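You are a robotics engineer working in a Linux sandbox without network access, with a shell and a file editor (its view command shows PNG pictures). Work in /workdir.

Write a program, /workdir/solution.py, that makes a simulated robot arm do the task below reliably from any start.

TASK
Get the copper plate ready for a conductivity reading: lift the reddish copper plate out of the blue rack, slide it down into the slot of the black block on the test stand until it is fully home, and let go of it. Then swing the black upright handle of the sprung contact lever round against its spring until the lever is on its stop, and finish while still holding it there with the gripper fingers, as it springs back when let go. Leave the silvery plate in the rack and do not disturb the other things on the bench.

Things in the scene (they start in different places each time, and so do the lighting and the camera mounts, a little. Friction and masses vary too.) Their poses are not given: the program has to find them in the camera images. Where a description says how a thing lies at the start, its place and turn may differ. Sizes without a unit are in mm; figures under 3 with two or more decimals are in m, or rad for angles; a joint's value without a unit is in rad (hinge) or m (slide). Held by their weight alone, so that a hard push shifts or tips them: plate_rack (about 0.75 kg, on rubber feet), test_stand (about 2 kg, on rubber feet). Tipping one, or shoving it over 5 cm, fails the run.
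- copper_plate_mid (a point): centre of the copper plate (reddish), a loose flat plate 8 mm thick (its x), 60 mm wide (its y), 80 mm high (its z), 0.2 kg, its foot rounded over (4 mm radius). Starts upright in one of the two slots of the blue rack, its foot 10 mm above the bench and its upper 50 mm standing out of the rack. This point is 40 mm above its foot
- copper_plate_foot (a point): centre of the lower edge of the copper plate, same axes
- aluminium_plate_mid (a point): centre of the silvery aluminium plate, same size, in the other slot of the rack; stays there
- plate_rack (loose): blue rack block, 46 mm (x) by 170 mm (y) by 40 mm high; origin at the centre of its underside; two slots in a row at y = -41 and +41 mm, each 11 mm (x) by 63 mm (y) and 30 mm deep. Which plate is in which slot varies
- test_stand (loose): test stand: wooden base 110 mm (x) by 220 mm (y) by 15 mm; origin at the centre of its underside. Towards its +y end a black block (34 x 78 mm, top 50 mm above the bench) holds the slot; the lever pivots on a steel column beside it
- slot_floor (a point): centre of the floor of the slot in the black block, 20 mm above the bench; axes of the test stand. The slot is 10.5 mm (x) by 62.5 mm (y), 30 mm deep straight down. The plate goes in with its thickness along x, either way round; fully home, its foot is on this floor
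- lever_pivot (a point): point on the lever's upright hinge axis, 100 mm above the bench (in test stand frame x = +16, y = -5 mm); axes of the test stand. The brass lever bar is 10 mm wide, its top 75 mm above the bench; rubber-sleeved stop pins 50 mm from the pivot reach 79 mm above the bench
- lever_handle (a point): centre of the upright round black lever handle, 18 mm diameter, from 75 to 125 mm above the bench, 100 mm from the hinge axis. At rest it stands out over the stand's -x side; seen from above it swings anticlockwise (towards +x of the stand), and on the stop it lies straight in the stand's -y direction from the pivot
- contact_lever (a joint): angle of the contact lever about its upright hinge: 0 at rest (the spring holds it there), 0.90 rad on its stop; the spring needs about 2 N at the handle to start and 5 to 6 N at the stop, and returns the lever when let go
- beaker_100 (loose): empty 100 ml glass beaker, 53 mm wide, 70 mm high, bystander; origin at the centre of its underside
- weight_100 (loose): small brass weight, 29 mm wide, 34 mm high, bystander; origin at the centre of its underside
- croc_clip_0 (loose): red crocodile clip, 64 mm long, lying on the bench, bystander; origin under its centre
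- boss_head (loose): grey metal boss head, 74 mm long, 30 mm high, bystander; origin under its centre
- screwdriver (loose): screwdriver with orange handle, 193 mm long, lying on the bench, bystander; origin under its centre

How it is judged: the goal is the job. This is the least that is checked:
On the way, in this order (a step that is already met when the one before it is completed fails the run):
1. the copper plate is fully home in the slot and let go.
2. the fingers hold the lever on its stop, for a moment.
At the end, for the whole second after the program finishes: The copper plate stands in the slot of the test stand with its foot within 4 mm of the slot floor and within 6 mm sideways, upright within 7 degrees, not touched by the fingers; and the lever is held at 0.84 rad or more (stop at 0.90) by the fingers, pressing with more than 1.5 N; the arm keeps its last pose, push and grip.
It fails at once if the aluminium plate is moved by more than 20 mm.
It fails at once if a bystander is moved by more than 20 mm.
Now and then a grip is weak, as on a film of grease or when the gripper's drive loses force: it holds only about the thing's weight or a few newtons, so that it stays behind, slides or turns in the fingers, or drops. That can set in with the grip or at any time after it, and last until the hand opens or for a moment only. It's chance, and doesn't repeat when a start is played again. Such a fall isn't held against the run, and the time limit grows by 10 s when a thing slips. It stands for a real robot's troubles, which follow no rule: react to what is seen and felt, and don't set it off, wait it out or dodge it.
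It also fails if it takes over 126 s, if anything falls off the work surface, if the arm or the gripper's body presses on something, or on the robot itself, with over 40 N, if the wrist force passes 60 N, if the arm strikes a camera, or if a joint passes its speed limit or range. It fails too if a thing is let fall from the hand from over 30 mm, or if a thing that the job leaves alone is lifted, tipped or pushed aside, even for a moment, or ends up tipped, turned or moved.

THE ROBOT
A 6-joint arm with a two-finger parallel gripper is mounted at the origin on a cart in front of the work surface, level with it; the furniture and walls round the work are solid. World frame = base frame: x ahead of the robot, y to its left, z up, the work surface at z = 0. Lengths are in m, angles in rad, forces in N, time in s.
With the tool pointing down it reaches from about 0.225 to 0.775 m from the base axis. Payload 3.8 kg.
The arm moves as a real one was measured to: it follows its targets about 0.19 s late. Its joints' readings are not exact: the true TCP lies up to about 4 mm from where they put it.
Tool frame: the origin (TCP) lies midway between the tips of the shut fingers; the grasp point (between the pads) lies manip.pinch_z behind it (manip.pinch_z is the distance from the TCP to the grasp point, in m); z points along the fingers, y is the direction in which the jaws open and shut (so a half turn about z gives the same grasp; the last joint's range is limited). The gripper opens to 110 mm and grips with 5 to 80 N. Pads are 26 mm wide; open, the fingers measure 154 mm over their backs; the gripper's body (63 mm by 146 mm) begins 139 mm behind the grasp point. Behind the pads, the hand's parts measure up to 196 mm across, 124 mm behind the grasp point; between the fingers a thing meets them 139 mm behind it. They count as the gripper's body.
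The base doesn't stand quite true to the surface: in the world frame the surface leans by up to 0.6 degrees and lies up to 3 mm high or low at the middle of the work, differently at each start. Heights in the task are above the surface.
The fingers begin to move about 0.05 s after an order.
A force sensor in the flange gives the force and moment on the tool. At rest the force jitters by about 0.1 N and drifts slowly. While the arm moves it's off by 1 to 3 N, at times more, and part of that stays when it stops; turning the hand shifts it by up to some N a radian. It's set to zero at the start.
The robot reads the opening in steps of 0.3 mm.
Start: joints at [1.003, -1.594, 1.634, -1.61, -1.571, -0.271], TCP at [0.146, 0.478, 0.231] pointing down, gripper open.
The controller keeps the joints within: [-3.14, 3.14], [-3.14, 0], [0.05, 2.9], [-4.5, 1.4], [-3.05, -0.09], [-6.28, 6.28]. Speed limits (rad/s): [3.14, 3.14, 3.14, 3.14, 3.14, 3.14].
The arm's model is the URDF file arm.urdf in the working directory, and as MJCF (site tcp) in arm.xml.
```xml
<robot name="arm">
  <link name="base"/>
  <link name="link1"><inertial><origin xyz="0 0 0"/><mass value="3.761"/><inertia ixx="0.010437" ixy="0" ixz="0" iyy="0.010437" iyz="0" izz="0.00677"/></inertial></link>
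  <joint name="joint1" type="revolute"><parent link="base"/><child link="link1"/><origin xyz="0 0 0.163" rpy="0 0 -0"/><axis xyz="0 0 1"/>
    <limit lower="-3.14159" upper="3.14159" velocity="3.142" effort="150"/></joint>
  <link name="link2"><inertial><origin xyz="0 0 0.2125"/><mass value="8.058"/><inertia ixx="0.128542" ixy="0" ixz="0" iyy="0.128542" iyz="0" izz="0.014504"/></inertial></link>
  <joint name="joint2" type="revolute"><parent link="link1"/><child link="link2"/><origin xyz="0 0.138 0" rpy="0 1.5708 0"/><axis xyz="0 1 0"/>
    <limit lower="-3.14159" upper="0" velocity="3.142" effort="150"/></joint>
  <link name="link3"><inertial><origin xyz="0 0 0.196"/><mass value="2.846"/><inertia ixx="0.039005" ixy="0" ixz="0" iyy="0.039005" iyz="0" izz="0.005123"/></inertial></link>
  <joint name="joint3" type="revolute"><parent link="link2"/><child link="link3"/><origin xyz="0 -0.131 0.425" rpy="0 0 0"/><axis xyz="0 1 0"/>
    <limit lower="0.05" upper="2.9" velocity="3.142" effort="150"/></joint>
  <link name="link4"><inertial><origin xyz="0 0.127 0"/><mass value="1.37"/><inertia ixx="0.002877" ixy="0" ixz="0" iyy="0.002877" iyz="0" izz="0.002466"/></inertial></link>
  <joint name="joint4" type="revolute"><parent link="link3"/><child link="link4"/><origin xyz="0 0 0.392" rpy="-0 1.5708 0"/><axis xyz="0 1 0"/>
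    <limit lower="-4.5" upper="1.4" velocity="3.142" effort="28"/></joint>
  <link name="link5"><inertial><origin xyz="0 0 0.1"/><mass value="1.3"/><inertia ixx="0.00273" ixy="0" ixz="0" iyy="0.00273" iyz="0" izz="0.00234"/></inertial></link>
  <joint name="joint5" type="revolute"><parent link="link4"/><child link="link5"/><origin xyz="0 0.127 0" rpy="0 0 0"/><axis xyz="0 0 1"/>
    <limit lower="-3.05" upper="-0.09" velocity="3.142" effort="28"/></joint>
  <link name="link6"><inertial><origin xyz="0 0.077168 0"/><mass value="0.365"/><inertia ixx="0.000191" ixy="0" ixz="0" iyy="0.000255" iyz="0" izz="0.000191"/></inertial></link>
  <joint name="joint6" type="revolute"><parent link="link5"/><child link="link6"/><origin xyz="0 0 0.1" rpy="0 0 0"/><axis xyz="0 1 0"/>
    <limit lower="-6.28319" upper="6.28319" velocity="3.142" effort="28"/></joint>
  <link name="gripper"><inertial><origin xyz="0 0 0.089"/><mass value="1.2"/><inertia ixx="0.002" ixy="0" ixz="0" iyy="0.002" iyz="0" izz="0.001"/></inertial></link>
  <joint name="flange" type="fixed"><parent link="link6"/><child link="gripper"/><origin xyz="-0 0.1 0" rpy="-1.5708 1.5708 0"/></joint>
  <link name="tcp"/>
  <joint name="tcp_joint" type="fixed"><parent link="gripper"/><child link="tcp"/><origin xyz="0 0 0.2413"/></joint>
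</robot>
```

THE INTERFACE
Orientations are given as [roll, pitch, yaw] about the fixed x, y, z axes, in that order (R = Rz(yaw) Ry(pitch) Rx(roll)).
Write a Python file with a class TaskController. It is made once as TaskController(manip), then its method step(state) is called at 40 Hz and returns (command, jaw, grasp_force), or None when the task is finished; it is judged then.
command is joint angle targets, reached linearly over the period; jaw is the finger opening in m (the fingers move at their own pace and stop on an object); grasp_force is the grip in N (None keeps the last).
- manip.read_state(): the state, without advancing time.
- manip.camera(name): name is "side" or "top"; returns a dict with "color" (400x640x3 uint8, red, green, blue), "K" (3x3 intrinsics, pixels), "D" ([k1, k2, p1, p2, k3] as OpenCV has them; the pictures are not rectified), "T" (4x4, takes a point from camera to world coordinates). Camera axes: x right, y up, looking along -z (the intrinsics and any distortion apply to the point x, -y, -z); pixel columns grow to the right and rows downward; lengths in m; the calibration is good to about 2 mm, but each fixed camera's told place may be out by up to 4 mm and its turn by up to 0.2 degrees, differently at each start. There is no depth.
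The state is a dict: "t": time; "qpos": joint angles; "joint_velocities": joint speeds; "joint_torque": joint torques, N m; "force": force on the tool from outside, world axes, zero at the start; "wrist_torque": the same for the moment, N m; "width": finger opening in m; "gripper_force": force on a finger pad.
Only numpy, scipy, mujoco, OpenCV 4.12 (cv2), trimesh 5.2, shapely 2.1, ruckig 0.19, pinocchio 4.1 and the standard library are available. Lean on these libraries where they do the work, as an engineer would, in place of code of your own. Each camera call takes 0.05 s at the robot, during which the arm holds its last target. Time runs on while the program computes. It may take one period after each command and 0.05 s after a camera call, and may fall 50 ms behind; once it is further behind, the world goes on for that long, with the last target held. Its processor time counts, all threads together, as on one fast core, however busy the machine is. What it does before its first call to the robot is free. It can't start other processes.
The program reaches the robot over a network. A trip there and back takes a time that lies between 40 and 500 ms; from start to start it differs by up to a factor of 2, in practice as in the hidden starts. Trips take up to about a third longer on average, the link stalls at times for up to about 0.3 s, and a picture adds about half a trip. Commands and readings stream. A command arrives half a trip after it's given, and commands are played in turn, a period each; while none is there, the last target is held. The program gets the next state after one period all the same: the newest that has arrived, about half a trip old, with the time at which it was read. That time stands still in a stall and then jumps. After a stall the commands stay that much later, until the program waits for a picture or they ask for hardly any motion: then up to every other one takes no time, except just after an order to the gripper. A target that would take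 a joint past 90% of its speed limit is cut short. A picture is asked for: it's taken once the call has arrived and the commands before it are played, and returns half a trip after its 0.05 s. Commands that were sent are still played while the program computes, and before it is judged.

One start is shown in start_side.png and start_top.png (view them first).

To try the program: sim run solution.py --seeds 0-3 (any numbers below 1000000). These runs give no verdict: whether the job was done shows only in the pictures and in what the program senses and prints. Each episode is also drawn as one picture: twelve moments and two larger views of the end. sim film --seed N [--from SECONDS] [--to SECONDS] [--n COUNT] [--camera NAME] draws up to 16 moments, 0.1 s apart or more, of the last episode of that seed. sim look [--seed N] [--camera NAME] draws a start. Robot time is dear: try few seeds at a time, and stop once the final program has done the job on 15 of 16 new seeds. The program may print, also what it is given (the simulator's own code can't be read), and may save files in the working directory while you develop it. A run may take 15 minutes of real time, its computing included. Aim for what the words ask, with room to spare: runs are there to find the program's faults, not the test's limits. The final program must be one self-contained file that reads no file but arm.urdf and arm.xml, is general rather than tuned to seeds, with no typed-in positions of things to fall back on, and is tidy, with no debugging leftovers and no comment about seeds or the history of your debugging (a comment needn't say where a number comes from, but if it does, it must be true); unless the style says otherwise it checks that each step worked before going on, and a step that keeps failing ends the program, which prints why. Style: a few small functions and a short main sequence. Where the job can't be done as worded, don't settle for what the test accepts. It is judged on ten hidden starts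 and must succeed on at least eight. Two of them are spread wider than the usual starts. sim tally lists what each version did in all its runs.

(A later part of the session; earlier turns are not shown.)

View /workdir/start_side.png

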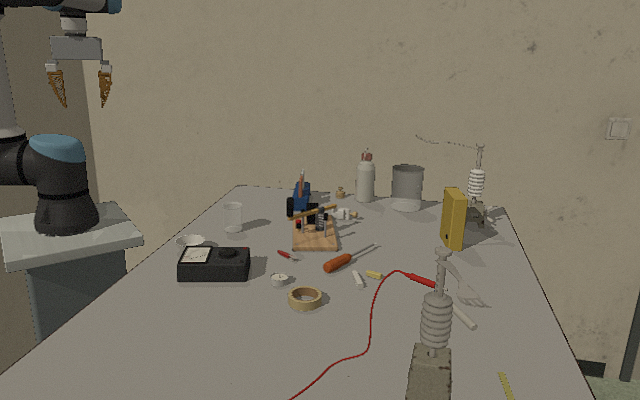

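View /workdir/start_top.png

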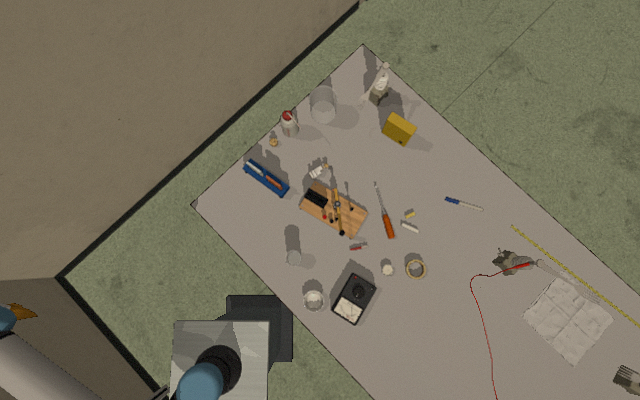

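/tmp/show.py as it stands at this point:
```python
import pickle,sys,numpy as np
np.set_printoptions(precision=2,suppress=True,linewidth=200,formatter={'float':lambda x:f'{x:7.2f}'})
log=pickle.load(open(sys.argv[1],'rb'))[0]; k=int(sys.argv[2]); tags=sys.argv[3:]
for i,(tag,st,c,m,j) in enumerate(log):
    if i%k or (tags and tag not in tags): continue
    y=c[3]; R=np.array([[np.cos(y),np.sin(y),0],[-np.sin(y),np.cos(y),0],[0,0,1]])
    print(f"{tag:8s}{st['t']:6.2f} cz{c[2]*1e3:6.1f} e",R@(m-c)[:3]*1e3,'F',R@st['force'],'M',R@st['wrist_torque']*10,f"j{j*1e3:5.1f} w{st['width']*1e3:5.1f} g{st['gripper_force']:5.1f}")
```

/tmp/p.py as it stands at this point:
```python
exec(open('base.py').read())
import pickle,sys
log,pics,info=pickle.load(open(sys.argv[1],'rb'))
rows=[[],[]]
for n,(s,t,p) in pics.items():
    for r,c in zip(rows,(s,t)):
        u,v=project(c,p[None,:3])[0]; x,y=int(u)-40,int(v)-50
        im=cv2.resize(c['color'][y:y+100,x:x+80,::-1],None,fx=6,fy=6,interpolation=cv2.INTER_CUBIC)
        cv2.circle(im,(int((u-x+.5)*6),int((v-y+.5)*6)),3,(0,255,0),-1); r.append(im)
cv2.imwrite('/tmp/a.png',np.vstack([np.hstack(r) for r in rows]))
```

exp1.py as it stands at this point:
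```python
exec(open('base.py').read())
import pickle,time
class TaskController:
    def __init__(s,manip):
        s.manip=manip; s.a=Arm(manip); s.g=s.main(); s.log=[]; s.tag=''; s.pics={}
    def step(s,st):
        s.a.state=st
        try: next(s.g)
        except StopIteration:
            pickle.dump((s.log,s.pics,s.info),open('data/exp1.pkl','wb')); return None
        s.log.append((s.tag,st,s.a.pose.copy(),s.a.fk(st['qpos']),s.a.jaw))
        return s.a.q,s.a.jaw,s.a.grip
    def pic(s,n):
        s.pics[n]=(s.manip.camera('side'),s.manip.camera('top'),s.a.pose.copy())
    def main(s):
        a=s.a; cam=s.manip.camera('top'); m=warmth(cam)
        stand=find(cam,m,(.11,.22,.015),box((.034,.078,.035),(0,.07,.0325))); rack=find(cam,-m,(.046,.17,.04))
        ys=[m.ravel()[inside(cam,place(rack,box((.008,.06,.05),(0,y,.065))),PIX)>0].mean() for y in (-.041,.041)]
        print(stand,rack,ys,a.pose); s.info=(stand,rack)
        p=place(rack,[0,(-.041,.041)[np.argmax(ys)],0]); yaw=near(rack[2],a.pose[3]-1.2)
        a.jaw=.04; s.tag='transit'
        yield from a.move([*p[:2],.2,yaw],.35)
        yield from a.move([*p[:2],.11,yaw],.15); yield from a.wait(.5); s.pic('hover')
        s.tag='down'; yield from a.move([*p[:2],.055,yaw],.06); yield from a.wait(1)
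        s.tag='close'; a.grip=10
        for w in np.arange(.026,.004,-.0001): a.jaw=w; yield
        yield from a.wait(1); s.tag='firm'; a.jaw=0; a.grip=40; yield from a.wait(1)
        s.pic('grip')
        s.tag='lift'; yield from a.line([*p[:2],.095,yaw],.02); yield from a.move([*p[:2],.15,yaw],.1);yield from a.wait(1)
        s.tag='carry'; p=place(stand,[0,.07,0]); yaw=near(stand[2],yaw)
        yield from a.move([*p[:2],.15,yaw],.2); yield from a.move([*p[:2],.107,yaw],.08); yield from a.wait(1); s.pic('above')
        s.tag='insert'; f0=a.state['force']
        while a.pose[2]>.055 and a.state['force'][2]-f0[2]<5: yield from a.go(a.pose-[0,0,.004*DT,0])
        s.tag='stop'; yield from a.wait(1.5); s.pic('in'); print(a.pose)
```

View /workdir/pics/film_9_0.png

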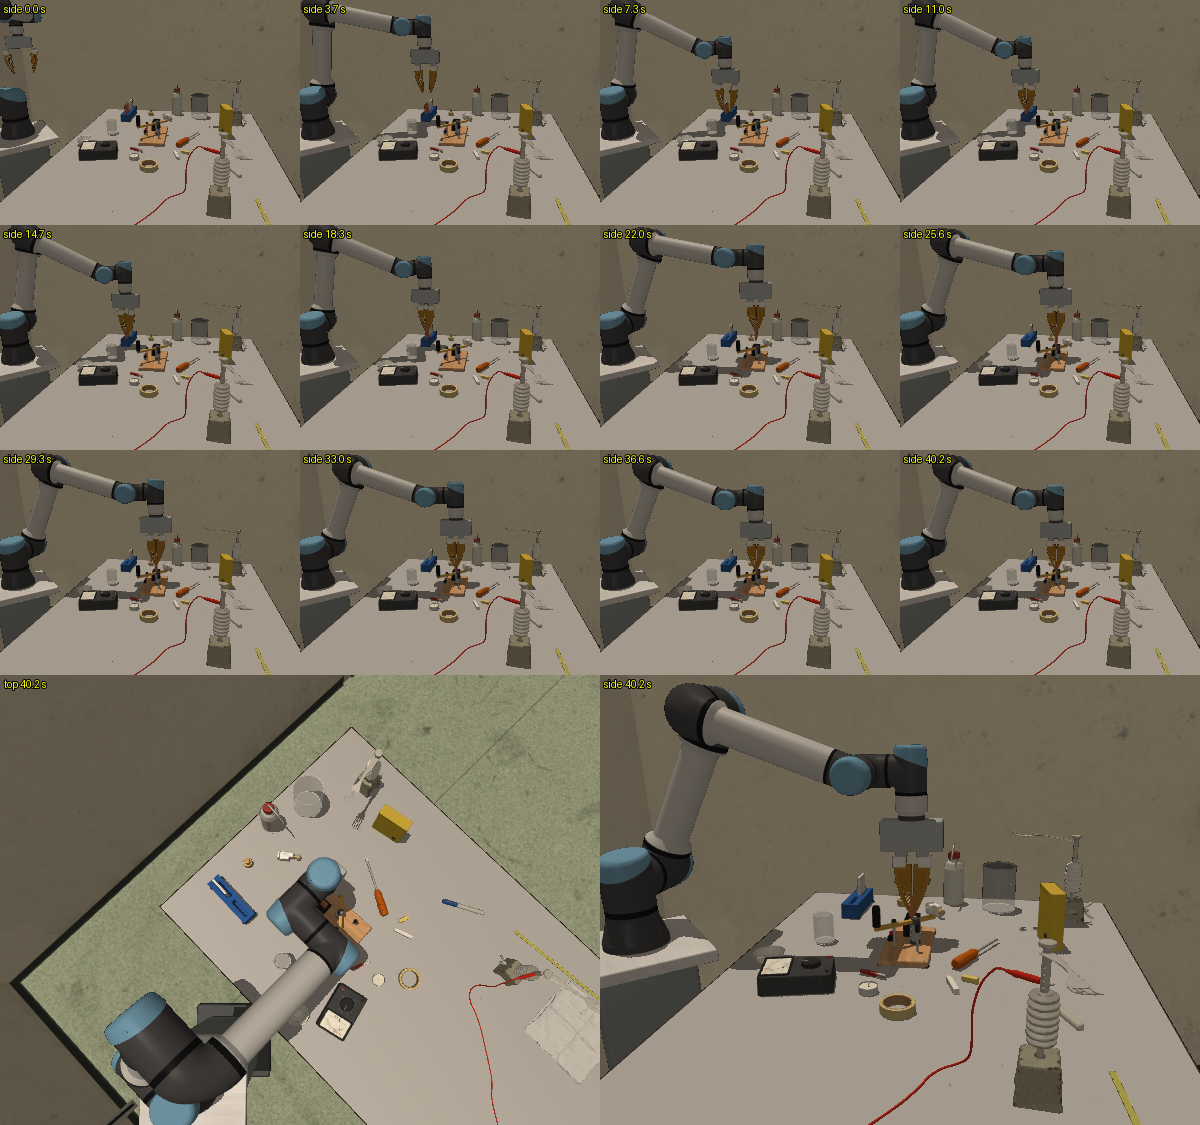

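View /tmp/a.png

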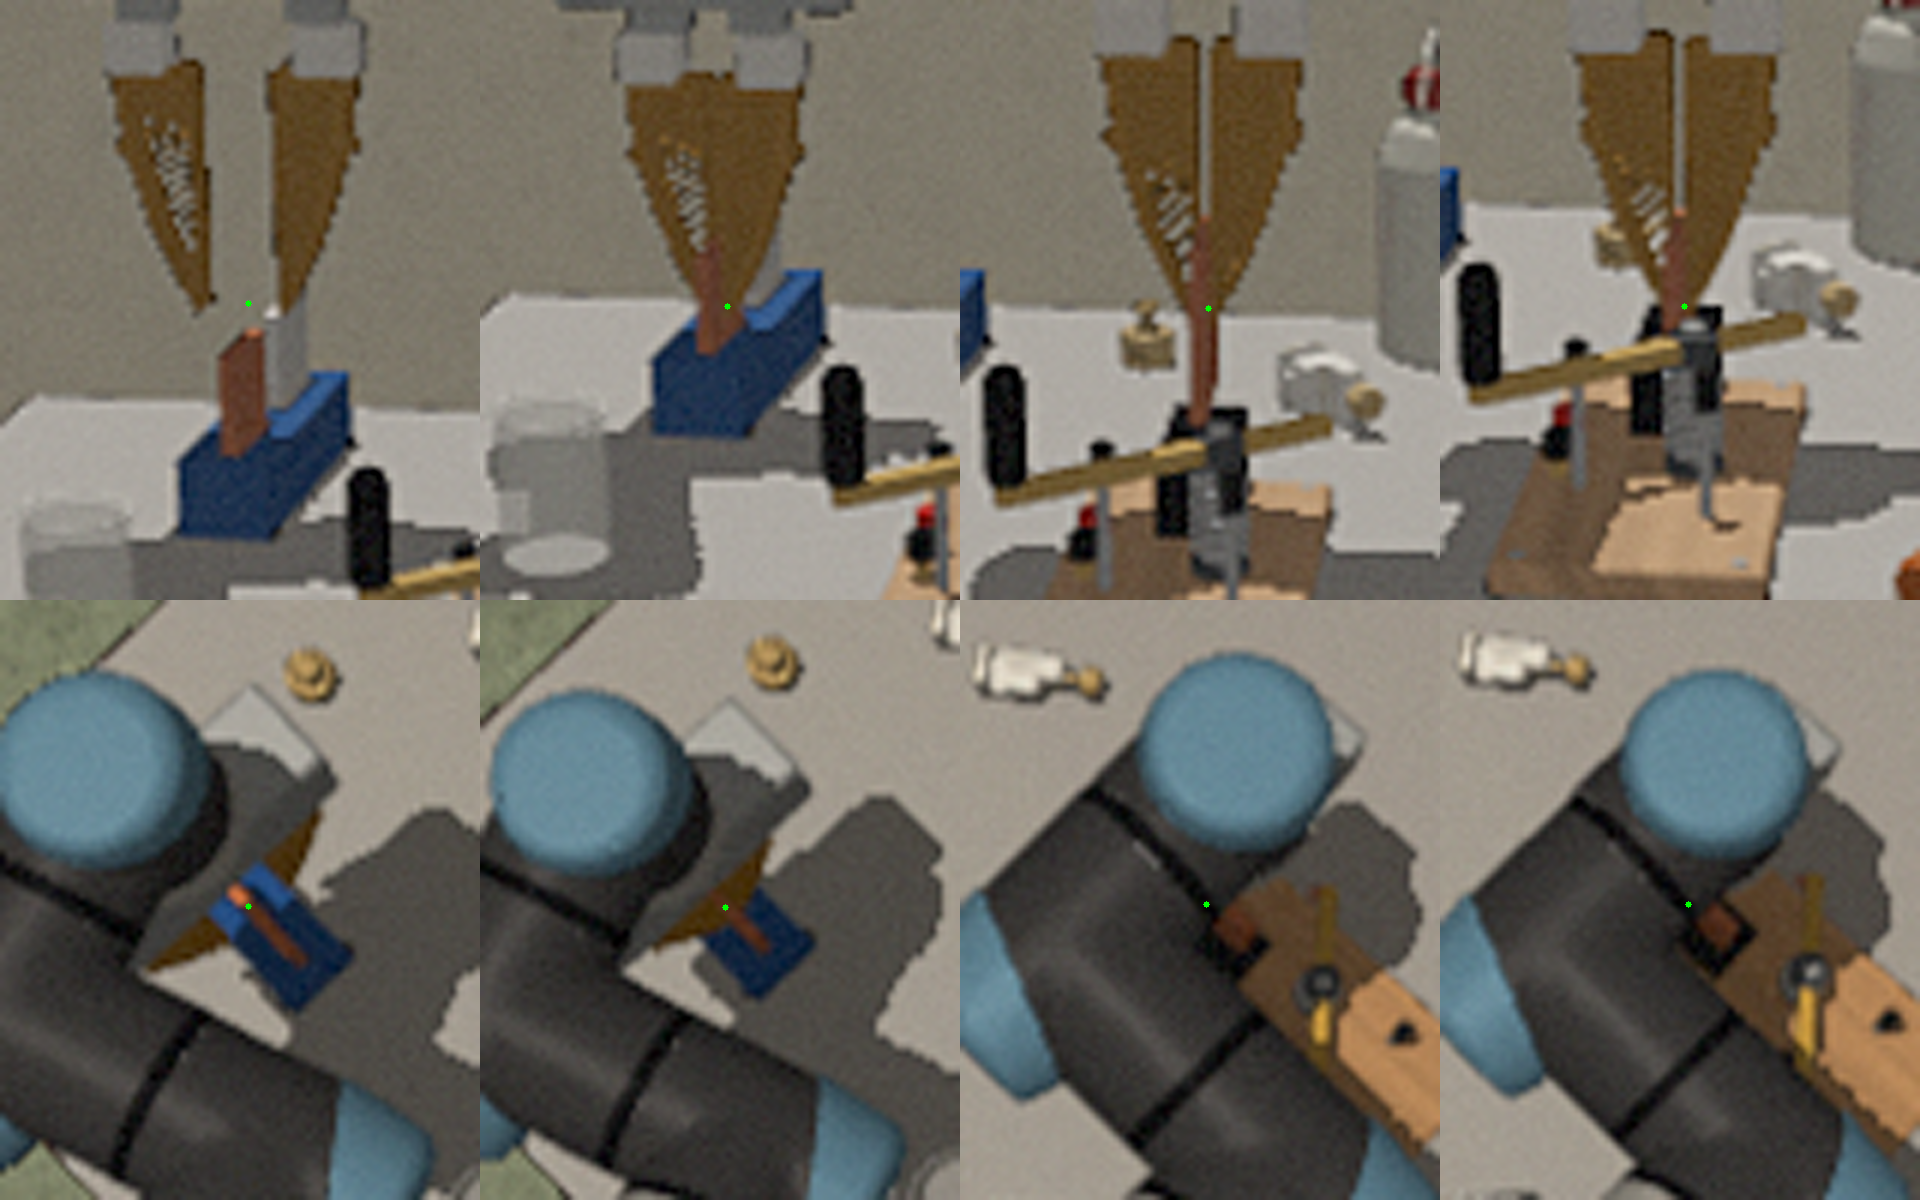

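```bash
cd /workdir; cat > exp2.py <<'E'
exec(open('exp1.py').read().split("    def main(s):")[0].replace('exp1.pkl','exp2.pkl')+'''
    def avg(s,n=8):
        F=[]
        for _ in range(n): F.append(s.a.state['force']); yield
        return np.mean(F,0)
    def cal(s,size):
        a=s.a; yield from a.wait(1.0); f0=yield from s.avg()
        ax=np.array([np.cos(a.pose[3]),np.sin(a.pose[3]),0]); a.grip=5
        while a.jaw>size-.004: a.jaw-=.0005; yield
        yield from a.wait(1.)
        for i in range(4):
            f=((yield from s.avg())-f0)@ax; w=a.state['width']; d=np.sign(f)*max(0,w-size)/2+f/8000
            print(f,w,d)
            yield from a.move(a.pose+np.r_[ax*d,0],.01,.3); yield from a.wait(1.)
    def main(s):
        a=s.a; cam=s.manip.camera('top'); m=warmth(cam)
        stand=find(cam,m,(.11,.22,.015),box((.034,.078,.035),(0,.07,.0325))); s.info=stand
        yaw=near(stand[2],a.pose[3]-.5); p=place(stand,[.005,.07,0]); a.jaw=.066; s.tag='transit'
        yield from a.move([*p[:2],.2,yaw],.35); yield from a.move([*p[:2],.034,yaw],.1)
        s.tag='block'; yield from s.cal(.034); print(a.pose[:2]-place(stand,[0,.07,0])[:2]); s.pic('b')
        a.jaw=.05; s.tag='transit'; yield from a.wait(.4); yield from a.move([*a.pose[:2],.16,yaw],.15)
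        H=lambda th,r=.1: place(stand,[.016-r*np.sin(.9-th),-.005-r*np.cos(.9-th),0])[:2]
        y2=near(stand[2]-.9+np.pi/2,yaw)
        yield from a.move([*H(0,.105),.16,y2],.15); yield from a.move([*H(0,.105),.095,y2],.1)
        s.tag='handle'; yield from s.cal(.018); print(a.pose[:2]-H(0)); s.pic('h'); off=a.pose[:2]-H(0)
        a.jaw=.04; s.tag='transit'; yield from a.wait(.4);yield from a.move([*a.pose[:2],.15,y2],.15)
        y2=near(stand[2]-.9,yaw)
        yield from a.move([*a.pose[:2],.15,y2],.15);yield from a.move([*a.pose[:2],.09,y2],.1); yield from a.wait(1)
        s.tag='grip'; a.grip=15
        while a.jaw>0: a.jaw=max(0,a.jaw-.001); yield
        yield from a.wait(1); s.tag='swing'
        for th in np.r_[np.arange(0,.8,.2*DT),np.arange(.8,.95,.02*DT)]: yield from a.go(np.r_[H(th)+off,.09,y2+th])
        s.tag='end'; yield from a.wait(1.5); s.pic('e')
''')
E
sim run exp2.py --seeds 0; python3 /tmp/show.py data/exp2.pkl 8 block handle grip swing end; python3 /tmp/p.py data/exp2.pkl
```

View /tmp/a.png

```text
seed 0: ran (53.24 s, 0.1 s of it while the program computed)
  peaks (forces smoothed over 0.04 s; joint_speed as a share of its limit): {'wrist_N': 11.94, 'joint_speed': 0.58}
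  printed:
    9.80274319691633 0.044608 0.006529342899614541
    2.4595821545800103 0.033456 0.0003074477693225013
    0.0603942494770245 0.033456 7.5492811846280625e-06
    0.05355725775650211 0.033456 6.694657219562763e-06
    [-0.00136455  0.00125074]
    -2.748652161348212 0.0164 -0.0003435815201685265
    -1.0635235158799499 0.0164 -0.00013294043948499374
    -0.4358850255963112 0.0164 -5.44856281995389e-05
    -0.07591432293924356 0.0164 -9.489290367405445e-06
    [-0.00444823  0.00031686]
seed 0 drawn, picture: /workdir/pics/film_10_0.png
1 run
block     5.04 cz  34.0 e [  -0.33    0.00   53.53] F [  -4.43   -0.89   -0.65] M [  -0.60    1.61    0.34] j 66.0 w 65.9 g  0.0
block     5.23 cz  34.0 e [  -0.12    0.02   25.25] F [  -4.93   -1.12   -0.63] M [  -0.77    1.51    0.28] j 66.0 w 65.9 g  0.0
block     5.42 cz  34.0 e [   0.06   -0.01    7.79] F [  -3.82   -1.10   -0.71] M [  -0.48    1.66    0.29] j 66.0 w 65.9 g  0.0
block     5.63 cz  34.0 e [   0.08   -0.00    1.08] F [  -3.37   -1.27   -0.16] M [  -0.57    1.39    0.25] j 66.0 w 65.9 g  0.0
block     5.84 cz  34.0 e [   0.01   -0.01    0.12] F [  -4.28   -1.57   -0.01] M [  -0.60    1.49    0.28] j 66.0 w 65.9 g  0.0
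block     6.04 cz  34.0 e [   0.01   -0.01   -0.02] F [  -4.14   -1.52    0.02] M [  -0.49    1.45    0.19] j 66.0 w 65.9 g  0.0
block     6.24 cz  34.0 e [   0.02   -0.02   -0.02] F [  -3.73   -1.72   -0.18] M [  -0.61    1.53    0.31] j 65.0 w 65.9 g  0.0
block     6.42 cz  34.0 e [  -0.00   -0.00   -0.01] F [  -4.00   -1.50   -0.27] M [  -0.46    1.47    0.31] j 61.0 w 65.9 g  0.0
block     6.63 cz  34.0 e [  -0.01    0.01    0.01] F [  -3.87   -1.64    0.03] M [  -0.59    1.54    0.30] j 57.0 w 65.9 g  0.0
block     6.83 cz  34.0 e [   0.00   -0.01   -0.01] F [  -3.72   -1.50    0.02] M [  -0.57    1.45    0.32] j 53.0 w 64.9 g  0.0
block     7.03 cz  34.0 e [   0.01   -0.00   -0.00] F [  -4.23   -1.47   -0.10] M [  -0.57    1.51    0.21] j 49.0 w 61.3 g  0.0
block     7.24 cz  34.0 e [   0.01   -0.01   -0.02] F [  -4.05   -1.73   -0.09] M [  -0.54    1.60    0.20] j 45.0 w 57.1 g  0.0
block     7.44 cz  34.0 e [  -0.01   -0.00    0.02] F [  -3.92   -1.52   -0.12] M [  -0.65    1.57    0.32] j 41.0 w 53.1 g  0.0
block     7.61 cz  34.0 e [   0.01    0.01   -0.01] F [  -4.03   -1.66   -0.09] M [  -0.46    1.52    0.27] j 37.0 w 49.9 g  0.0
block     7.84 cz  34.0 e [   0.82   -0.02   -0.25] F [   5.41   -1.32    4.61] M [   0.89  -31.25    0.11] j 33.0 w 45.3 g  4.8
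block     8.02 cz  34.0 e [   1.05   -0.02   -0.29] F [   5.66   -1.04    4.87] M [   1.42  -32.41    0.22] j 30.0 w 44.6 g  5.0
block     8.23 cz  34.0 e [   1.05   -0.03   -0.26] F [   5.66   -1.26    4.79] M [   1.37  -32.20    0.15] j 30.0 w 44.6 g  5.0
block     8.42 cz  34.0 e [   1.07   -0.02   -0.28] F [   5.73   -1.25    4.71] M [   1.46  -32.22    0.19] j 30.0 w 44.6 g  5.0
block     8.64 cz  34.0 e [   1.04   -0.03   -0.25] F [   5.83   -1.00    4.68] M [   1.35  -32.32    0.11] j 30.0 w 44.6 g  5.0
block     8.83 cz  34.0 e [   1.05   -0.01   -0.28] F [   5.74   -1.04    4.77] M [   1.34  -32.30    0.36] j 30.0 w 44.6 g  5.0
block     9.03 cz  34.0 e [   1.06   -0.03   -0.26] F [   5.69   -1.14    4.77] M [   1.42  -32.42    0.18] j 30.0 w 44.6 g  5.0
block     9.25 cz  34.0 e [   1.02   -0.03   -0.26] F [   5.82   -1.09    4.84] M [   1.35  -32.29    0.29] j 30.0 w 44.6 g  5.0
block     9.44 cz  34.0 e [  -0.87   -0.03   -0.25] F [   5.83   -1.05    5.01] M [   1.41  -32.31    0.19] j 30.0 w 44.6 g  5.0
block     9.65 cz  34.0 e [  -4.35   -0.03   -0.26] F [   5.67   -0.92    4.89] M [   1.37  -32.31    0.17] j 30.0 w 44.6 g  5.0
block     9.83 cz  34.0 e [  -5.47   -0.04   -0.26] F [   5.67   -0.96    4.88] M [   1.23  -32.29    0.08] j 30.0 w 44.6 g  5.0
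block    10.04 cz  34.0 e [  -4.61   -0.03   -0.26] F [   6.16   -0.84    4.66] M [   1.42  -32.24    0.13] j 30.0 w 43.0 g  5.0
block    10.24 cz  34.0 e [  -1.75   -0.02   -0.26] F [   6.27   -0.77    4.79] M [   1.67  -32.32    0.13] j 30.0 w 37.1 g  5.0
block    10.44 cz  34.0 e [   0.20    0.01   -0.19] F [   1.91   -1.16    1.98] M [   1.14  -18.28    0.14] j 30.0 w 33.5 g  5.0
block    10.64 cz  34.0 e [   0.32    0.01   -0.17] F [  -1.22   -1.13    0.39] M [   0.17   -8.70    0.16] j 30.0 w 33.5 g  5.0
block    10.84 cz  34.0 e [   0.34   -0.00   -0.18] F [  -1.57   -1.46    0.43] M [   0.04   -7.77    0.16] j 30.0 w 33.5 g  5.0
block    11.03 cz  34.0 e [   0.36    0.00   -0.17] F [  -1.41   -1.40    0.51] M [   0.11   -7.65    0.22] j 30.0 w 33.5 g  5.0
block    11.24 cz  34.0 e [   0.07   -0.00   -0.16] F [  -1.60   -1.44    0.20] M [   0.11   -7.58    0.27] j 30.0 w 33.5 g  5.0
block    11.44 cz  34.0 e [   0.04    0.01   -0.18] F [  -1.58   -1.31    0.36] M [   0.08   -7.59    0.14] j 30.0 w 33.5 g  5.0
block    11.64 cz  34.0 e [   0.03   -0.00   -0.16] F [  -1.47   -1.12    0.53] M [   0.14   -7.58    0.13] j 30.0 w 33.5 g  5.0
block    11.84 cz  34.0 e [   0.09    0.00   -0.15] F [  -2.92   -1.25   -0.35] M [  -0.23   -3.34    0.13] j 30.0 w 33.5 g  5.0
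block    12.03 cz  34.0 e [   0.12    0.00   -0.13] F [  -3.83   -1.43   -1.02] M [  -0.29   -0.72    0.26] j 30.0 w 33.5 g  5.0
block    12.23 cz  34.0 e [   0.12    0.01   -0.13] F [  -3.93   -1.74   -0.99] M [  -0.36   -0.21    0.20] j 30.0 w 33.5 g  5.0
block    12.43 cz  34.0 e [   0.15   -0.00   -0.16] F [  -3.80   -1.63   -0.98] M [  -0.52   -0.12    0.13] j 30.0 w 33.5 g  5.0
block    12.65 cz  34.0 e [   0.13    0.00   -0.13] F [  -4.03   -1.69   -0.88] M [  -0.57   -0.22    0.17] j 30.0 w 33.5 g  5.0
block    12.81 cz  34.0 e [   0.12    0.01   -0.12] F [  -3.90   -2.06   -0.95] M [  -0.40   -0.07    0.06] j 30.0 w 33.5 g  5.0
block    13.04 cz  34.0 e [   0.13    0.01   -0.15] F [  -3.92   -1.68   -0.83] M [  -0.32   -0.13    0.18] j 30.0 w 33.5 g  5.0
block    13.24 cz  34.0 e [   0.13   -0.01   -0.15] F [  -4.03   -1.61   -0.96] M [  -0.45   -0.16    0.21] j 30.0 w 33.5 g  5.0
block    13.43 cz  34.0 e [   0.11    0.01   -0.12] F [  -3.84   -1.54   -0.92] M [  -0.42    0.01    0.11] j 30.0 w 33.5 g  5.0
block    13.64 cz  34.0 e [   0.13    0.00   -0.14] F [  -4.17   -1.54   -1.19] M [  -0.39    0.13    0.28] j 30.0 w 33.5 g  5.0
block    13.82 cz  34.0 e [   0.13   -0.01   -0.14] F [  -4.03   -1.63   -0.91] M [  -0.26    0.11    0.18] j 30.0 w 33.5 g  5.0
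block    14.05 cz  34.0 e [   0.13   -0.00   -0.13] F [  -3.81   -1.53   -1.06] M [  -0.41    0.09    0.31] j 30.0 w 33.5 g  5.0
block    14.23 cz  34.0 e [   0.12    0.01   -0.14] F [  -4.08   -1.52   -0.86] M [  -0.43    0.00    0.15] j 30.0 w 33.5 g  5.0
block    14.44 cz  34.0 e [   0.11    0.02   -0.14] F [  -4.01   -1.65   -1.00] M [  -0.38    0.02    0.28] j 30.0 w 33.5 g  5.0
block    14.64 cz  34.0 e [   0.12    0.01   -0.13] F [  -4.05   -1.41   -1.15] M [  -0.41    0.05    0.20] j 30.0 w 33.5 g  5.0
block    14.82 cz  34.0 e [   0.13    0.01   -0.14] F [  -4.01   -1.65   -0.98] M [  -0.30    0.22    0.15] j 30.0 w 33.5 g  5.0
block    15.04 cz  34.0 e [   0.12    0.01   -0.15] F [  -3.94   -1.48   -1.16] M [  -0.41    0.25    0.16] j 30.0 w 33.5 g  5.0
block    15.22 cz  34.0 e [   0.14    0.01   -0.15] F [  -4.06   -1.59   -1.11] M [  -0.52    0.18    0.32] j 30.0 w 33.5 g  5.0
handle   19.76 cz  95.0 e [  -1.19   -0.41   63.20] F [   2.66    0.09    0.76] M [   0.19   -0.91   -0.10] j 50.0 w 49.9 g  0.0
handle   19.96 cz  95.0 e [  -0.38    0.24   43.73] F [   2.42    0.26    1.57] M [  -0.11   -0.63   -0.17] j 50.0 w 49.9 g  0.0
handle   20.16 cz  95.0 e [  -0.06    0.06   14.50] F [   2.23    1.36   -0.45] M [   0.19   -0.60   -0.03] j 50.0 w 49.9 g  0.0
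handle   20.33 cz  95.0 e [   0.03   -0.03    2.73] F [   2.15    0.07   -0.19] M [   0.12   -0.46    0.07] j 50.0 w 49.9 g  0.0
handle   20.54 cz  95.0 e [   0.01   -0.01    0.30] F [   1.96   -0.02    0.21] M [   0.09   -0.46   -0.05] j 50.0 w 49.9 g  0.0
handle   20.76 cz  95.0 e [  -0.01   -0.01    0.02] F [   1.72   -0.18   -0.02] M [  -0.00   -0.49   -0.08] j 50.0 w 49.9 g  0.0
handle   20.96 cz  95.0 e [  -0.00    0.00   -0.01] F [   1.89   -0.20    0.14] M [   0.10   -0.52   -0.22] j 48.5 w 49.9 g  0.0
handle   21.16 cz  95.0 e [   0.00   -0.01   -0.01] F [   2.00   -0.10   -0.05] M [   0.04   -0.36    0.07] j 44.5 w 49.9 g  0.0
handle   21.34 cz  95.0 e [  -0.01   -0.00   -0.01] F [   1.97   -0.11    0.05] M [  -0.03   -0.48    0.05] j 40.5 w 49.9 g  0.0
handle   21.54 cz  95.0 e [  -0.00   -0.00   -0.00] F [   2.02   -0.15    0.12] M [  -0.06   -0.51   -0.14] j 36.5 w 48.5 g  0.0
handle   21.76 cz  95.0 e [  -0.00   -0.00   -0.00] F [   2.11   -0.30    0.12] M [   0.05   -0.55   -0.02] j 32.5 w 44.3 g  0.0
handle   21.94 cz  95.0 e [  -0.01   -0.02   -0.01] F [   2.03   -0.30    0.05] M [   0.05   -0.50   -0.15] j 28.5 w 40.7 g  0.0
handle   22.15 cz  95.0 e [  -0.00   -0.01   -0.01] F [   2.26   -0.40    0.02] M [  -0.11   -0.53   -0.00] j 24.5 w 36.4 g  0.0
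handle   22.35 cz  95.0 e [  -0.00   -0.00   -0.00] F [   2.05   -0.53    0.03] M [   0.01   -0.56    0.04] j 20.5 w 32.8 g  0.0
handle   22.55 cz  95.0 e [   0.00   -0.01   -0.01] F [   2.08   -0.22   -0.18] M [  -0.06   -0.47   -0.15] j 16.5 w 28.9 g  0.0
handle   22.75 cz  95.0 e [  -0.00    0.00   -0.00] F [   1.90   -0.39   -0.04] M [  -0.03   -0.52   -0.04] j 14.0 w 24.6 g  0.0
handle   22.93 cz  95.0 e [   0.00    0.01    0.02] F [   1.86   -0.43    0.19] M [  -0.03   -0.54    0.02] j 14.0 w 21.3 g  0.0
handle   23.16 cz  95.0 e [  -0.35   -0.03    0.06] F [  -0.94   -0.12   -0.83] M [   0.62   10.26   -0.10] j 14.0 w 16.7 g  4.0
handle   23.36 cz  95.0 e [  -0.39   -0.05    0.06] F [  -0.93    0.00   -0.83] M [   0.84    9.51    0.06] j 14.0 w 16.4 g  5.0
handle   23.56 cz  95.0 e [  -0.38   -0.03    0.07] F [  -0.91    0.02   -0.84] M [   0.69    9.63   -0.01] j 14.0 w 16.4 g  5.0
handle   23.75 cz  95.0 e [  -0.38   -0.06    0.06] F [  -0.56   -0.10   -0.99] M [   0.83    9.64   -0.00] j 14.0 w 16.4 g  5.0
handle   23.95 cz  95.0 e [  -0.34   -0.03    0.07] F [  -0.99   -0.01   -0.97] M [   0.88    9.64   -0.11] j 14.0 w 16.4 g  5.0
handle   24.16 cz  95.0 e [  -0.04   -0.05    0.06] F [  -0.83    0.07   -0.74] M [   0.81    9.60   -0.05] j 14.0 w 16.4 g  5.0
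handle   24.36 cz  95.0 e [  -0.04   -0.05    0.06] F [  -0.82   -0.04   -1.10] M [   0.72    9.65    0.06] j 14.0 w 16.4 g  5.0
handle   24.55 cz  95.0 e [  -0.05   -0.05    0.06] F [  -0.96    0.04   -1.09] M [   0.81    9.19   -0.03] j 14.0 w 16.4 g  5.0
handle   24.76 cz  95.0 e [  -0.19   -0.05    0.05] F [   0.70   -0.54   -0.50] M [  -0.33    5.91   -0.11] j 14.0 w 16.4 g  5.0
handle   24.96 cz  95.0 e [  -0.22   -0.05    0.04] F [   1.03   -0.51   -0.41] M [  -0.43    4.88    0.01] j 14.0 w 16.4 g  5.0
handle   25.15 cz  95.0 e [  -0.21   -0.04    0.04] F [   0.80   -0.44   -0.50] M [  -0.53    4.78    0.04] j 14.0 w 16.4 g  5.0
handle   25.35 cz  95.0 e [  -0.21   -0.05    0.05] F [   1.01   -0.37   -0.38] M [  -0.44    4.83    0.08] j 14.0 w 16.4 g  5.0
handle   25.55 cz  95.0 e [  -0.11   -0.06    0.04] F [   0.90   -0.24   -0.31] M [  -0.53    4.76   -0.03] j 14.0 w 16.4 g  5.0
handle   25.75 cz  95.0 e [  -0.08   -0.07    0.03] F [   0.84   -0.34   -0.23] M [  -0.63    4.67   -0.01] j 14.0 w 16.4 g  5.0
handle   25.96 cz  95.0 e [  -0.09   -0.05    0.04] F [   1.00   -0.34   -0.33] M [  -0.47    4.73   -0.00] j 14.0 w 16.4 g  5.0
handle   26.14 cz  95.0 e [  -0.11   -0.05    0.02] F [   1.10   -0.41   -0.30] M [  -0.55    3.84    0.05] j 14.0 w 16.4 g  5.0
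handle   26.36 cz  95.0 e [  -0.13   -0.05    0.02] F [   1.45   -0.39   -0.09] M [  -0.51    2.76    0.05] j 14.0 w 16.4 g  5.0
handle   26.56 cz  95.0 e [  -0.14   -0.04    0.03] F [   1.54   -0.85   -0.25] M [  -0.72    2.70   -0.05] j 14.0 w 16.4 g  5.0
handle   26.74 cz  95.0 e [  -0.13   -0.04    0.04] F [   1.58   -0.51   -0.16] M [  -0.70    2.58   -0.13] j 14.0 w 16.4 g  5.0
handle   26.92 cz  95.0 e [  -0.11   -0.04    0.03] F [   1.52   -0.37   -0.17] M [  -0.59    2.55   -0.04] j 14.0 w 16.4 g  5.0
handle   27.14 cz  95.0 e [  -0.08   -0.04    0.03] F [   1.59   -0.24   -0.28] M [  -0.69    2.49   -0.03] j 14.0 w 16.4 g  5.0
handle   27.36 cz  95.0 e [  -0.07   -0.04    0.02] F [   1.60   -0.41   -0.17] M [  -0.63    2.66   -0.06] j 14.0 w 16.4 g  5.0
handle   27.56 cz  95.0 e [  -0.08   -0.05    0.02] F [   1.50   -0.25   -0.21] M [  -0.55    2.50   -0.03] j 14.0 w 16.4 g  5.0
handle   27.74 cz  95.0 e [  -0.11   -0.04    0.03] F [   1.77   -0.34   -0.19] M [  -0.69    1.86    0.03] j 14.0 w 16.4 g  5.0
handle   27.96 cz  95.0 e [  -0.12   -0.05    0.04] F [   1.93   -0.37   -0.26] M [  -0.74    1.66   -0.03] j 14.0 w 16.4 g  5.0
handle   28.16 cz  95.0 e [  -0.11   -0.05    0.02] F [   1.85   -0.44   -0.08] M [  -0.66    1.82   -0.03] j 14.0 w 16.4 g  5.0
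handle   28.35 cz  95.0 e [  -0.10   -0.03    0.03] F [   1.92   -0.28   -0.13] M [  -0.73    1.78   -0.13] j 14.0 w 16.4 g  5.0
handle   28.42 cz  95.0 e [  -0.10   -0.05    0.02] F [   2.07   -0.62    0.17] M [  -0.69    1.68    0.09] j 14.0 w 16.4 g  5.0
handle   28.75 cz  95.0 e [  -0.10   -0.03    0.03] F [   1.98   -0.39   -0.22] M [  -0.70    1.68   -0.04] j 14.0 w 16.4 g  5.0
handle   28.95 cz  95.0 e [  -0.11   -0.04    0.04] F [   1.72   -0.49   -0.16] M [  -0.66    1.73   -0.07] j 14.0 w 16.4 g  5.0
handle   29.14 cz  95.0 e [  -0.11   -0.04    0.04] F [   1.67   -0.39   -0.02] M [  -0.69    1.61   -0.08] j 14.0 w 16.4 g  5.0
handle   29.36 cz  95.0 e [  -0.10   -0.04    0.03] F [   1.77   -0.38   -0.10] M [  -0.78    1.65    0.01] j 14.0 w 16.4 g  5.0
handle   29.56 cz  95.0 e [  -0.09   -0.03    0.03] F [   1.98   -0.52   -0.13] M [  -0.79    1.48   -0.03] j 14.0 w 16.4 g  5.0
grip     35.32 cz  90.0 e [  -0.01    0.00    0.03] F [  -8.57   -8.72   -0.34] M [  -3.11    3.06    1.09] j 34.0 w 40.0 g  0.0
grip     35.51 cz  90.0 e [   0.01   -0.00   -0.00] F [  -8.56   -8.78   -0.31] M [  -3.19    3.05    1.03] j 26.0 w 40.0 g  0.0
grip     35.69 cz  90.0 e [  -0.00    0.00    0.00] F [  -8.73   -8.79   -0.15] M [  -3.22    2.91    1.11] j 18.0 w 40.0 g  0.0
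grip     35.91 cz  90.0 e [  -0.00   -0.00   -0.01] F [  -8.79   -8.68   -0.39] M [  -3.08    3.08    1.04] j 10.0 w 34.8 g  0.0
grip     36.11 cz  90.0 e [   0.02   -0.00   -0.01] F [  -8.61   -8.66   -0.20] M [  -3.20    3.13    1.08] j  2.0 w 26.6 g  0.0
grip     36.32 cz  90.0 e [  -0.36    0.02    0.10] F [ -13.72   -8.89   -1.32] M [  -3.72   18.69    1.21] j  0.0 w 18.4 g  2.5
grip     36.52 cz  90.0 e [  -0.79    0.09    0.17] F [ -14.91   -8.83   -1.92] M [  -4.45   22.00    1.06] j  0.0 w 15.7 g 15.0
grip     36.71 cz  90.0 e [  -0.80    0.09    0.18] F [ -14.75   -8.61   -1.93] M [  -4.46   21.95    1.10] j  0.0 w 15.7 g 15.0
grip     36.92 cz  90.0 e [  -0.79    0.10    0.16] F [ -14.66   -8.77   -1.72] M [  -4.41   21.88    1.05] j  0.0 w 15.7 g 15.0
grip     37.12 cz  90.0 e [  -0.79    0.10    0.17] F [ -14.67   -8.68   -1.82] M [  -4.38   22.02    1.22] j  0.0 w 15.7 g 15.0
swing    37.32 cz  90.0 e [   1.72    0.07    0.18] F [ -15.03   -8.38   -1.82] M [  -3.95   22.20    1.07] j  0.0 w 15.7 g 15.0
swing    37.52 cz  90.0 e [   5.71   -0.05    0.17] F [ -15.33   -7.73   -1.80] M [  -2.89   22.18    1.00] j  0.0 w 15.7 g 15.0
swing    37.72 cz  90.0 e [   9.70   -0.36    0.16] F [ -15.63   -7.14   -1.89] M [  -2.20   22.35    1.18] j  0.0 w 15.7 g 15.0
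swing    37.92 cz  90.0 e [  12.87   -0.71    0.10] F [  -8.07   -6.31    2.45] M [   0.67   -3.30    0.47] j  0.0 w 15.7 g 15.0
swing    38.10 cz  90.0 e [  14.08   -0.86    0.07] F [  -7.87   -5.40    3.53] M [   3.30   -3.97    0.40] j  0.0 w 15.7 g 15.0
swing    38.32 cz  90.0 e [  13.82   -0.77    0.06] F [  -6.27   -4.80    3.20] M [   4.80   -4.90    0.48] j  0.0 w 15.7 g 15.0
swing    38.50 cz  90.0 e [  14.26   -0.80    0.10] F [  -6.59   -3.44    2.89] M [   6.01   -5.55    0.38] j  0.0 w 15.7 g 15.0
swing    38.71 cz  90.0 e [  14.30   -0.73    0.06] F [  -6.56   -3.36    2.71] M [   7.06   -5.96    0.49] j  0.0 w 15.7 g 15.0
swing    38.91 cz  90.0 e [  14.37   -0.67    0.07] F [  -6.23   -2.49    3.14] M [   8.16   -6.95    0.40] j  0.0 w 15.7 g 15.0
swing    39.10 cz  90.0 e [  14.68   -0.68    0.06] F [  -4.34   -1.63    3.29] M [   9.22   -7.99    0.32] j  0.0 w 15.7 g 15.0
swing    39.32 cz  90.0 e [  14.39   -0.57    0.06] F [  -5.04   -0.85    2.88] M [  10.33   -8.43    0.34] j  0.0 w 15.7 g 15.0
swing    39.50 cz  90.0 e [  14.73   -0.58    0.07] F [  -4.19    0.19    2.97] M [  11.36   -9.20    0.25] j  0.0 w 15.7 g 15.0
swing    39.72 cz  90.0 e [  14.41   -0.46    0.05] F [  -4.90   -0.48    2.98] M [  12.26   -9.85    0.35] j  0.0 w 15.7 g 15.0
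swing    39.92 cz  90.0 e [  14.42   -0.41    0.06] F [  -4.03    0.25    3.30] M [  13.24  -10.73    0.23] j  0.0 w 15.7 g 15.0
swing    40.09 cz  90.0 e [  14.95   -0.44    0.05] F [  -3.27    1.83    2.84] M [  13.99  -11.26    0.38] j  0.0 w 15.7 g 15.0
swing    40.32 cz  90.0 e [  14.48   -0.31    0.06] F [  -2.40    1.63    2.72] M [  14.83  -12.12    0.37] j  0.0 w 15.7 g 15.0
swing    40.49 cz  90.0 e [  14.99   -0.33    0.08] F [  -3.03    1.73    3.06] M [  15.47  -12.78    0.32] j  0.0 w 15.7 g 15.0
swing    40.72 cz  90.0 e [  14.52   -0.19    0.07] F [  -2.55    3.30    3.41] M [  16.46  -13.38    0.27] j  0.0 w 15.7 g 15.0
swing    40.91 cz  90.0 e [  14.71   -0.17    0.09] F [  -1.58    3.34    2.93] M [  16.96  -13.94    0.22] j  0.0 w 15.7 g 15.0
swing    41.09 cz  90.0 e [  15.08   -0.25    0.08] F [  -1.23    3.38    3.63] M [  16.38  -14.49    0.34] j  0.0 w 15.7 g 15.0
swing    41.31 cz  90.0 e [  12.54    0.17    0.07] F [  -1.10    2.95    2.93] M [  17.21  -14.65    0.29] j  0.0 w 15.7 g 15.0
swing    41.52 cz  90.0 e [   8.79    0.61    0.10] F [   0.12    4.04    2.44] M [  18.22  -15.06    0.32] j  0.0 w 15.7 g 15.0
swing    41.70 cz  90.0 e [   5.52    0.89    0.11] F [  -0.15    4.15    2.90] M [  19.23  -14.81    0.31] j  0.0 w 15.7 g 15.0
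swing    41.92 cz  90.0 e [   2.43    1.09    0.11] F [  -0.30    4.81    3.02] M [  19.91  -14.39    0.30] j  0.0 w 15.7 g 15.0
swing    42.12 cz  90.0 e [   1.88    1.12    0.10] F [   0.16    4.51    2.60] M [  20.19  -14.47    0.17] j  0.0 w 15.7 g 15.0
swing    42.32 cz  90.0 e [   1.80    1.12    0.13] F [   0.01    4.83    2.67] M [  20.39  -14.47    0.18] j  0.0 w 15.7 g 15.0
swing    42.52 cz  90.0 e [   1.81    1.12    0.14] F [   0.39    4.66    3.16] M [  20.29  -14.40    0.14] j  0.0 w 15.7 g 15.0
swing    42.70 cz  90.0 e [   1.85    1.12    0.12] F [   0.16    4.38    2.89] M [  20.27  -14.59    0.16] j  0.0 w 15.7 g 15.0
swing    42.91 cz  90.0 e [   1.83    1.14    0.13] F [   0.73    4.29    2.65] M [  20.46  -14.76    0.26] j  0.0 w 15.7 g 15.0
swing    43.12 cz  90.0 e [   1.82    1.12    0.12] F [   0.63    4.95    3.17] M [  20.60  -14.66    0.27] j  0.0 w 15.7 g 15.0
swing    43.31 cz  90.0 e [   1.84    1.13    0.14] F [   0.35    4.81    3.17] M [  20.47  -14.91    0.19] j  0.0 w 15.7 g 15.0
swing    43.49 cz  90.0 e [   1.86    1.14    0.16] F [   0.99    4.59    2.77] M [  20.52  -14.93    0.31] j  0.0 w 15.7 g 15.0
swing    43.68 cz  90.0 e [   1.89    1.15    0.13] F [   1.27    5.05    2.99] M [  20.76  -15.08    0.16] j  0.0 w 15.7 g 15.0
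swing    43.88 cz  90.0 e [   1.91    1.14    0.14] F [   0.70    4.95    2.83] M [  20.70  -15.09    0.31] j  0.0 w 15.7 g 15.0
swing    44.12 cz  90.0 e [   1.83    1.17    0.13] F [   0.61    5.09    2.84] M [  20.64  -14.96    0.18] j  0.0 w 15.7 g 15.0
swing    44.32 cz  90.0 e [   1.88    1.16    0.14] F [   1.08    5.10    2.63] M [  20.80  -15.23    0.10] j  0.0 w 15.7 g 15.0
swing    44.52 cz  90.0 e [   1.96    1.17    0.15] F [   1.00    4.72    2.61] M [  20.75  -15.38    0.29] j  0.0 w 15.7 g 15.0
swing    44.72 cz  90.0 e [   1.99    1.17    0.13] F [   1.12    5.02    2.61] M [  20.86  -15.34    0.21] j  0.0 w 15.7 g 15.0
swing    44.91 cz  90.0 e [   2.01    1.18    0.12] F [   1.02    4.77    2.81] M [  20.77  -15.48    0.30] j  0.0 w 15.7 g 15.0
swing    45.12 cz  90.0 e [   1.98    1.19    0.13] F [   0.80    5.49    2.58] M [  21.09  -15.28    0.20] j  0.0 w 15.7 g 15.0
swing    45.28 cz  90.0 e [   2.07    1.18    0.13] F [   1.20    5.16    2.59] M [  20.98  -15.47    0.25] j  0.0 w 15.7 g 15.0
swing    45.52 cz  90.0 e [   1.99    1.19    0.14] F [   1.17    5.50    2.49] M [  21.19  -15.35    0.15] j  0.0 w 15.7 g 15.0
swing    45.72 cz  90.0 e [   2.01    1.21    0.15] F [   1.54    4.90    2.82] M [  21.15  -15.66    0.20] j  0.0 w 15.7 g 15.0
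swing    45.92 cz  90.0 e [   2.01    1.20    0.12] F [   1.80    4.94    2.75] M [  21.17  -15.72    0.17] j  0.0 w 15.7 g 15.0
swing    46.12 cz  90.0 e [   2.01    1.20    0.14] F [   1.43    5.58    3.13] M [  21.35  -15.63    0.25] j  0.0 w 15.7 g 15.0
swing    46.32 cz  90.0 e [   2.00    1.21    0.15] F [   1.37    5.57    2.58] M [  21.36  -15.77    0.08] j  0.0 w 15.7 g 15.0
swing    46.52 cz  90.0 e [   2.01    1.21    0.13] F [   1.55    5.31    2.25] M [  21.41  -15.95    0.29] j  0.0 w 15.7 g 15.0
swing    46.72 cz  90.0 e [   2.02    1.22    0.14] F [   1.60    5.71    2.75] M [  21.44  -15.90    0.19] j  0.0 w 15.7 g 15.0
swing    46.91 cz  90.0 e [   2.03    1.22    0.16] F [   1.70    5.20    2.90] M [  21.47  -15.82    0.21] j  0.0 w 15.7 g 15.0
swing    47.11 cz  90.0 e [   2.05    1.25    0.15] F [   1.90    5.56    2.80] M [  21.51  -16.09    0.18] j  0.0 w 15.7 g 15.0
swing    47.30 cz  90.0 e [   2.08    1.23    0.15] F [   2.11    5.29    3.03] M [  21.55  -16.18    0.24] j  0.0 w 15.7 g 15.0
swing    47.52 cz  90.0 e [   2.04    1.24    0.15] F [   1.52    5.70    2.52] M [  21.54  -16.12    0.17] j  0.0 w 15.7 g 15.0
swing    47.71 cz  90.0 e [   2.05    1.25    0.17] F [   2.05    5.82    2.80] M [  21.73  -16.31    0.27] j  0.0 w 15.7 g 15.0
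swing    47.92 cz  90.0 e [   2.16    1.25    0.13] F [   3.08    5.16    3.32] M [  21.26  -21.09    0.18] j  0.0 w 15.7 g 15.0
swing    48.12 cz  90.0 e [   2.35    1.23    0.10] F [   5.54    5.31    4.13] M [  20.50  -27.96    0.14] j  0.0 w 15.7 g 15.0
swing    48.33 cz  90.0 e [   2.29    1.07    0.10] F [   4.76    4.64    4.24] M [  17.26  -25.77   -0.04] j  0.0 w 15.7 g 15.0
swing    48.52 cz  90.0 e [   2.35    0.96    0.06] F [   4.97    3.58    4.51] M [  15.06  -26.69   -0.16] j  0.0 w 15.7 g 15.0
end      48.72 cz  90.0 e [   2.24    0.87    0.10] F [   5.16    3.14    4.52] M [  13.16  -27.39   -0.20] j  0.0 w 15.7 g 15.0
end      48.91 cz  90.0 e [   1.88    0.79    0.08] F [   5.40    2.39    4.56] M [  11.52  -28.10   -0.19] j  0.0 w 15.7 g 15.0
end      49.10 cz  90.0 e [   1.52    0.74    0.07] F [   5.68    2.05    4.82] M [  10.24  -28.47   -0.32] j  0.0 w 15.7 g 15.0
end      49.32 cz  90.0 e [   1.08    0.64    0.07] F [   6.11    1.44    5.31] M [   8.69  -28.79   -0.59] j  0.0 w 15.7 g 15.0
end      49.52 cz  90.0 e [   0.86    0.61    0.06] F [   5.96    1.55    4.89] M [   8.24  -28.94   -0.52] j  0.0 w 15.7 g 15.0
end      49.72 cz  90.0 e [   0.84    0.59    0.06] F [   6.01    1.42    4.75] M [   8.14  -29.15   -0.48] j  0.0 w 15.7 g 15.0
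end      49.91 cz  90.0 e [   0.82    0.59    0.07] F [   5.85    1.25    4.63] M [   8.13  -29.01   -0.42] j  0.0 w 15.7 g 15.0
end      50.10 cz  90.0 e [   0.83    0.59    0.05] F [   5.91    1.30    4.74] M [   8.09  -28.93   -0.60] j  0.0 w 15.7 g 15.0
```

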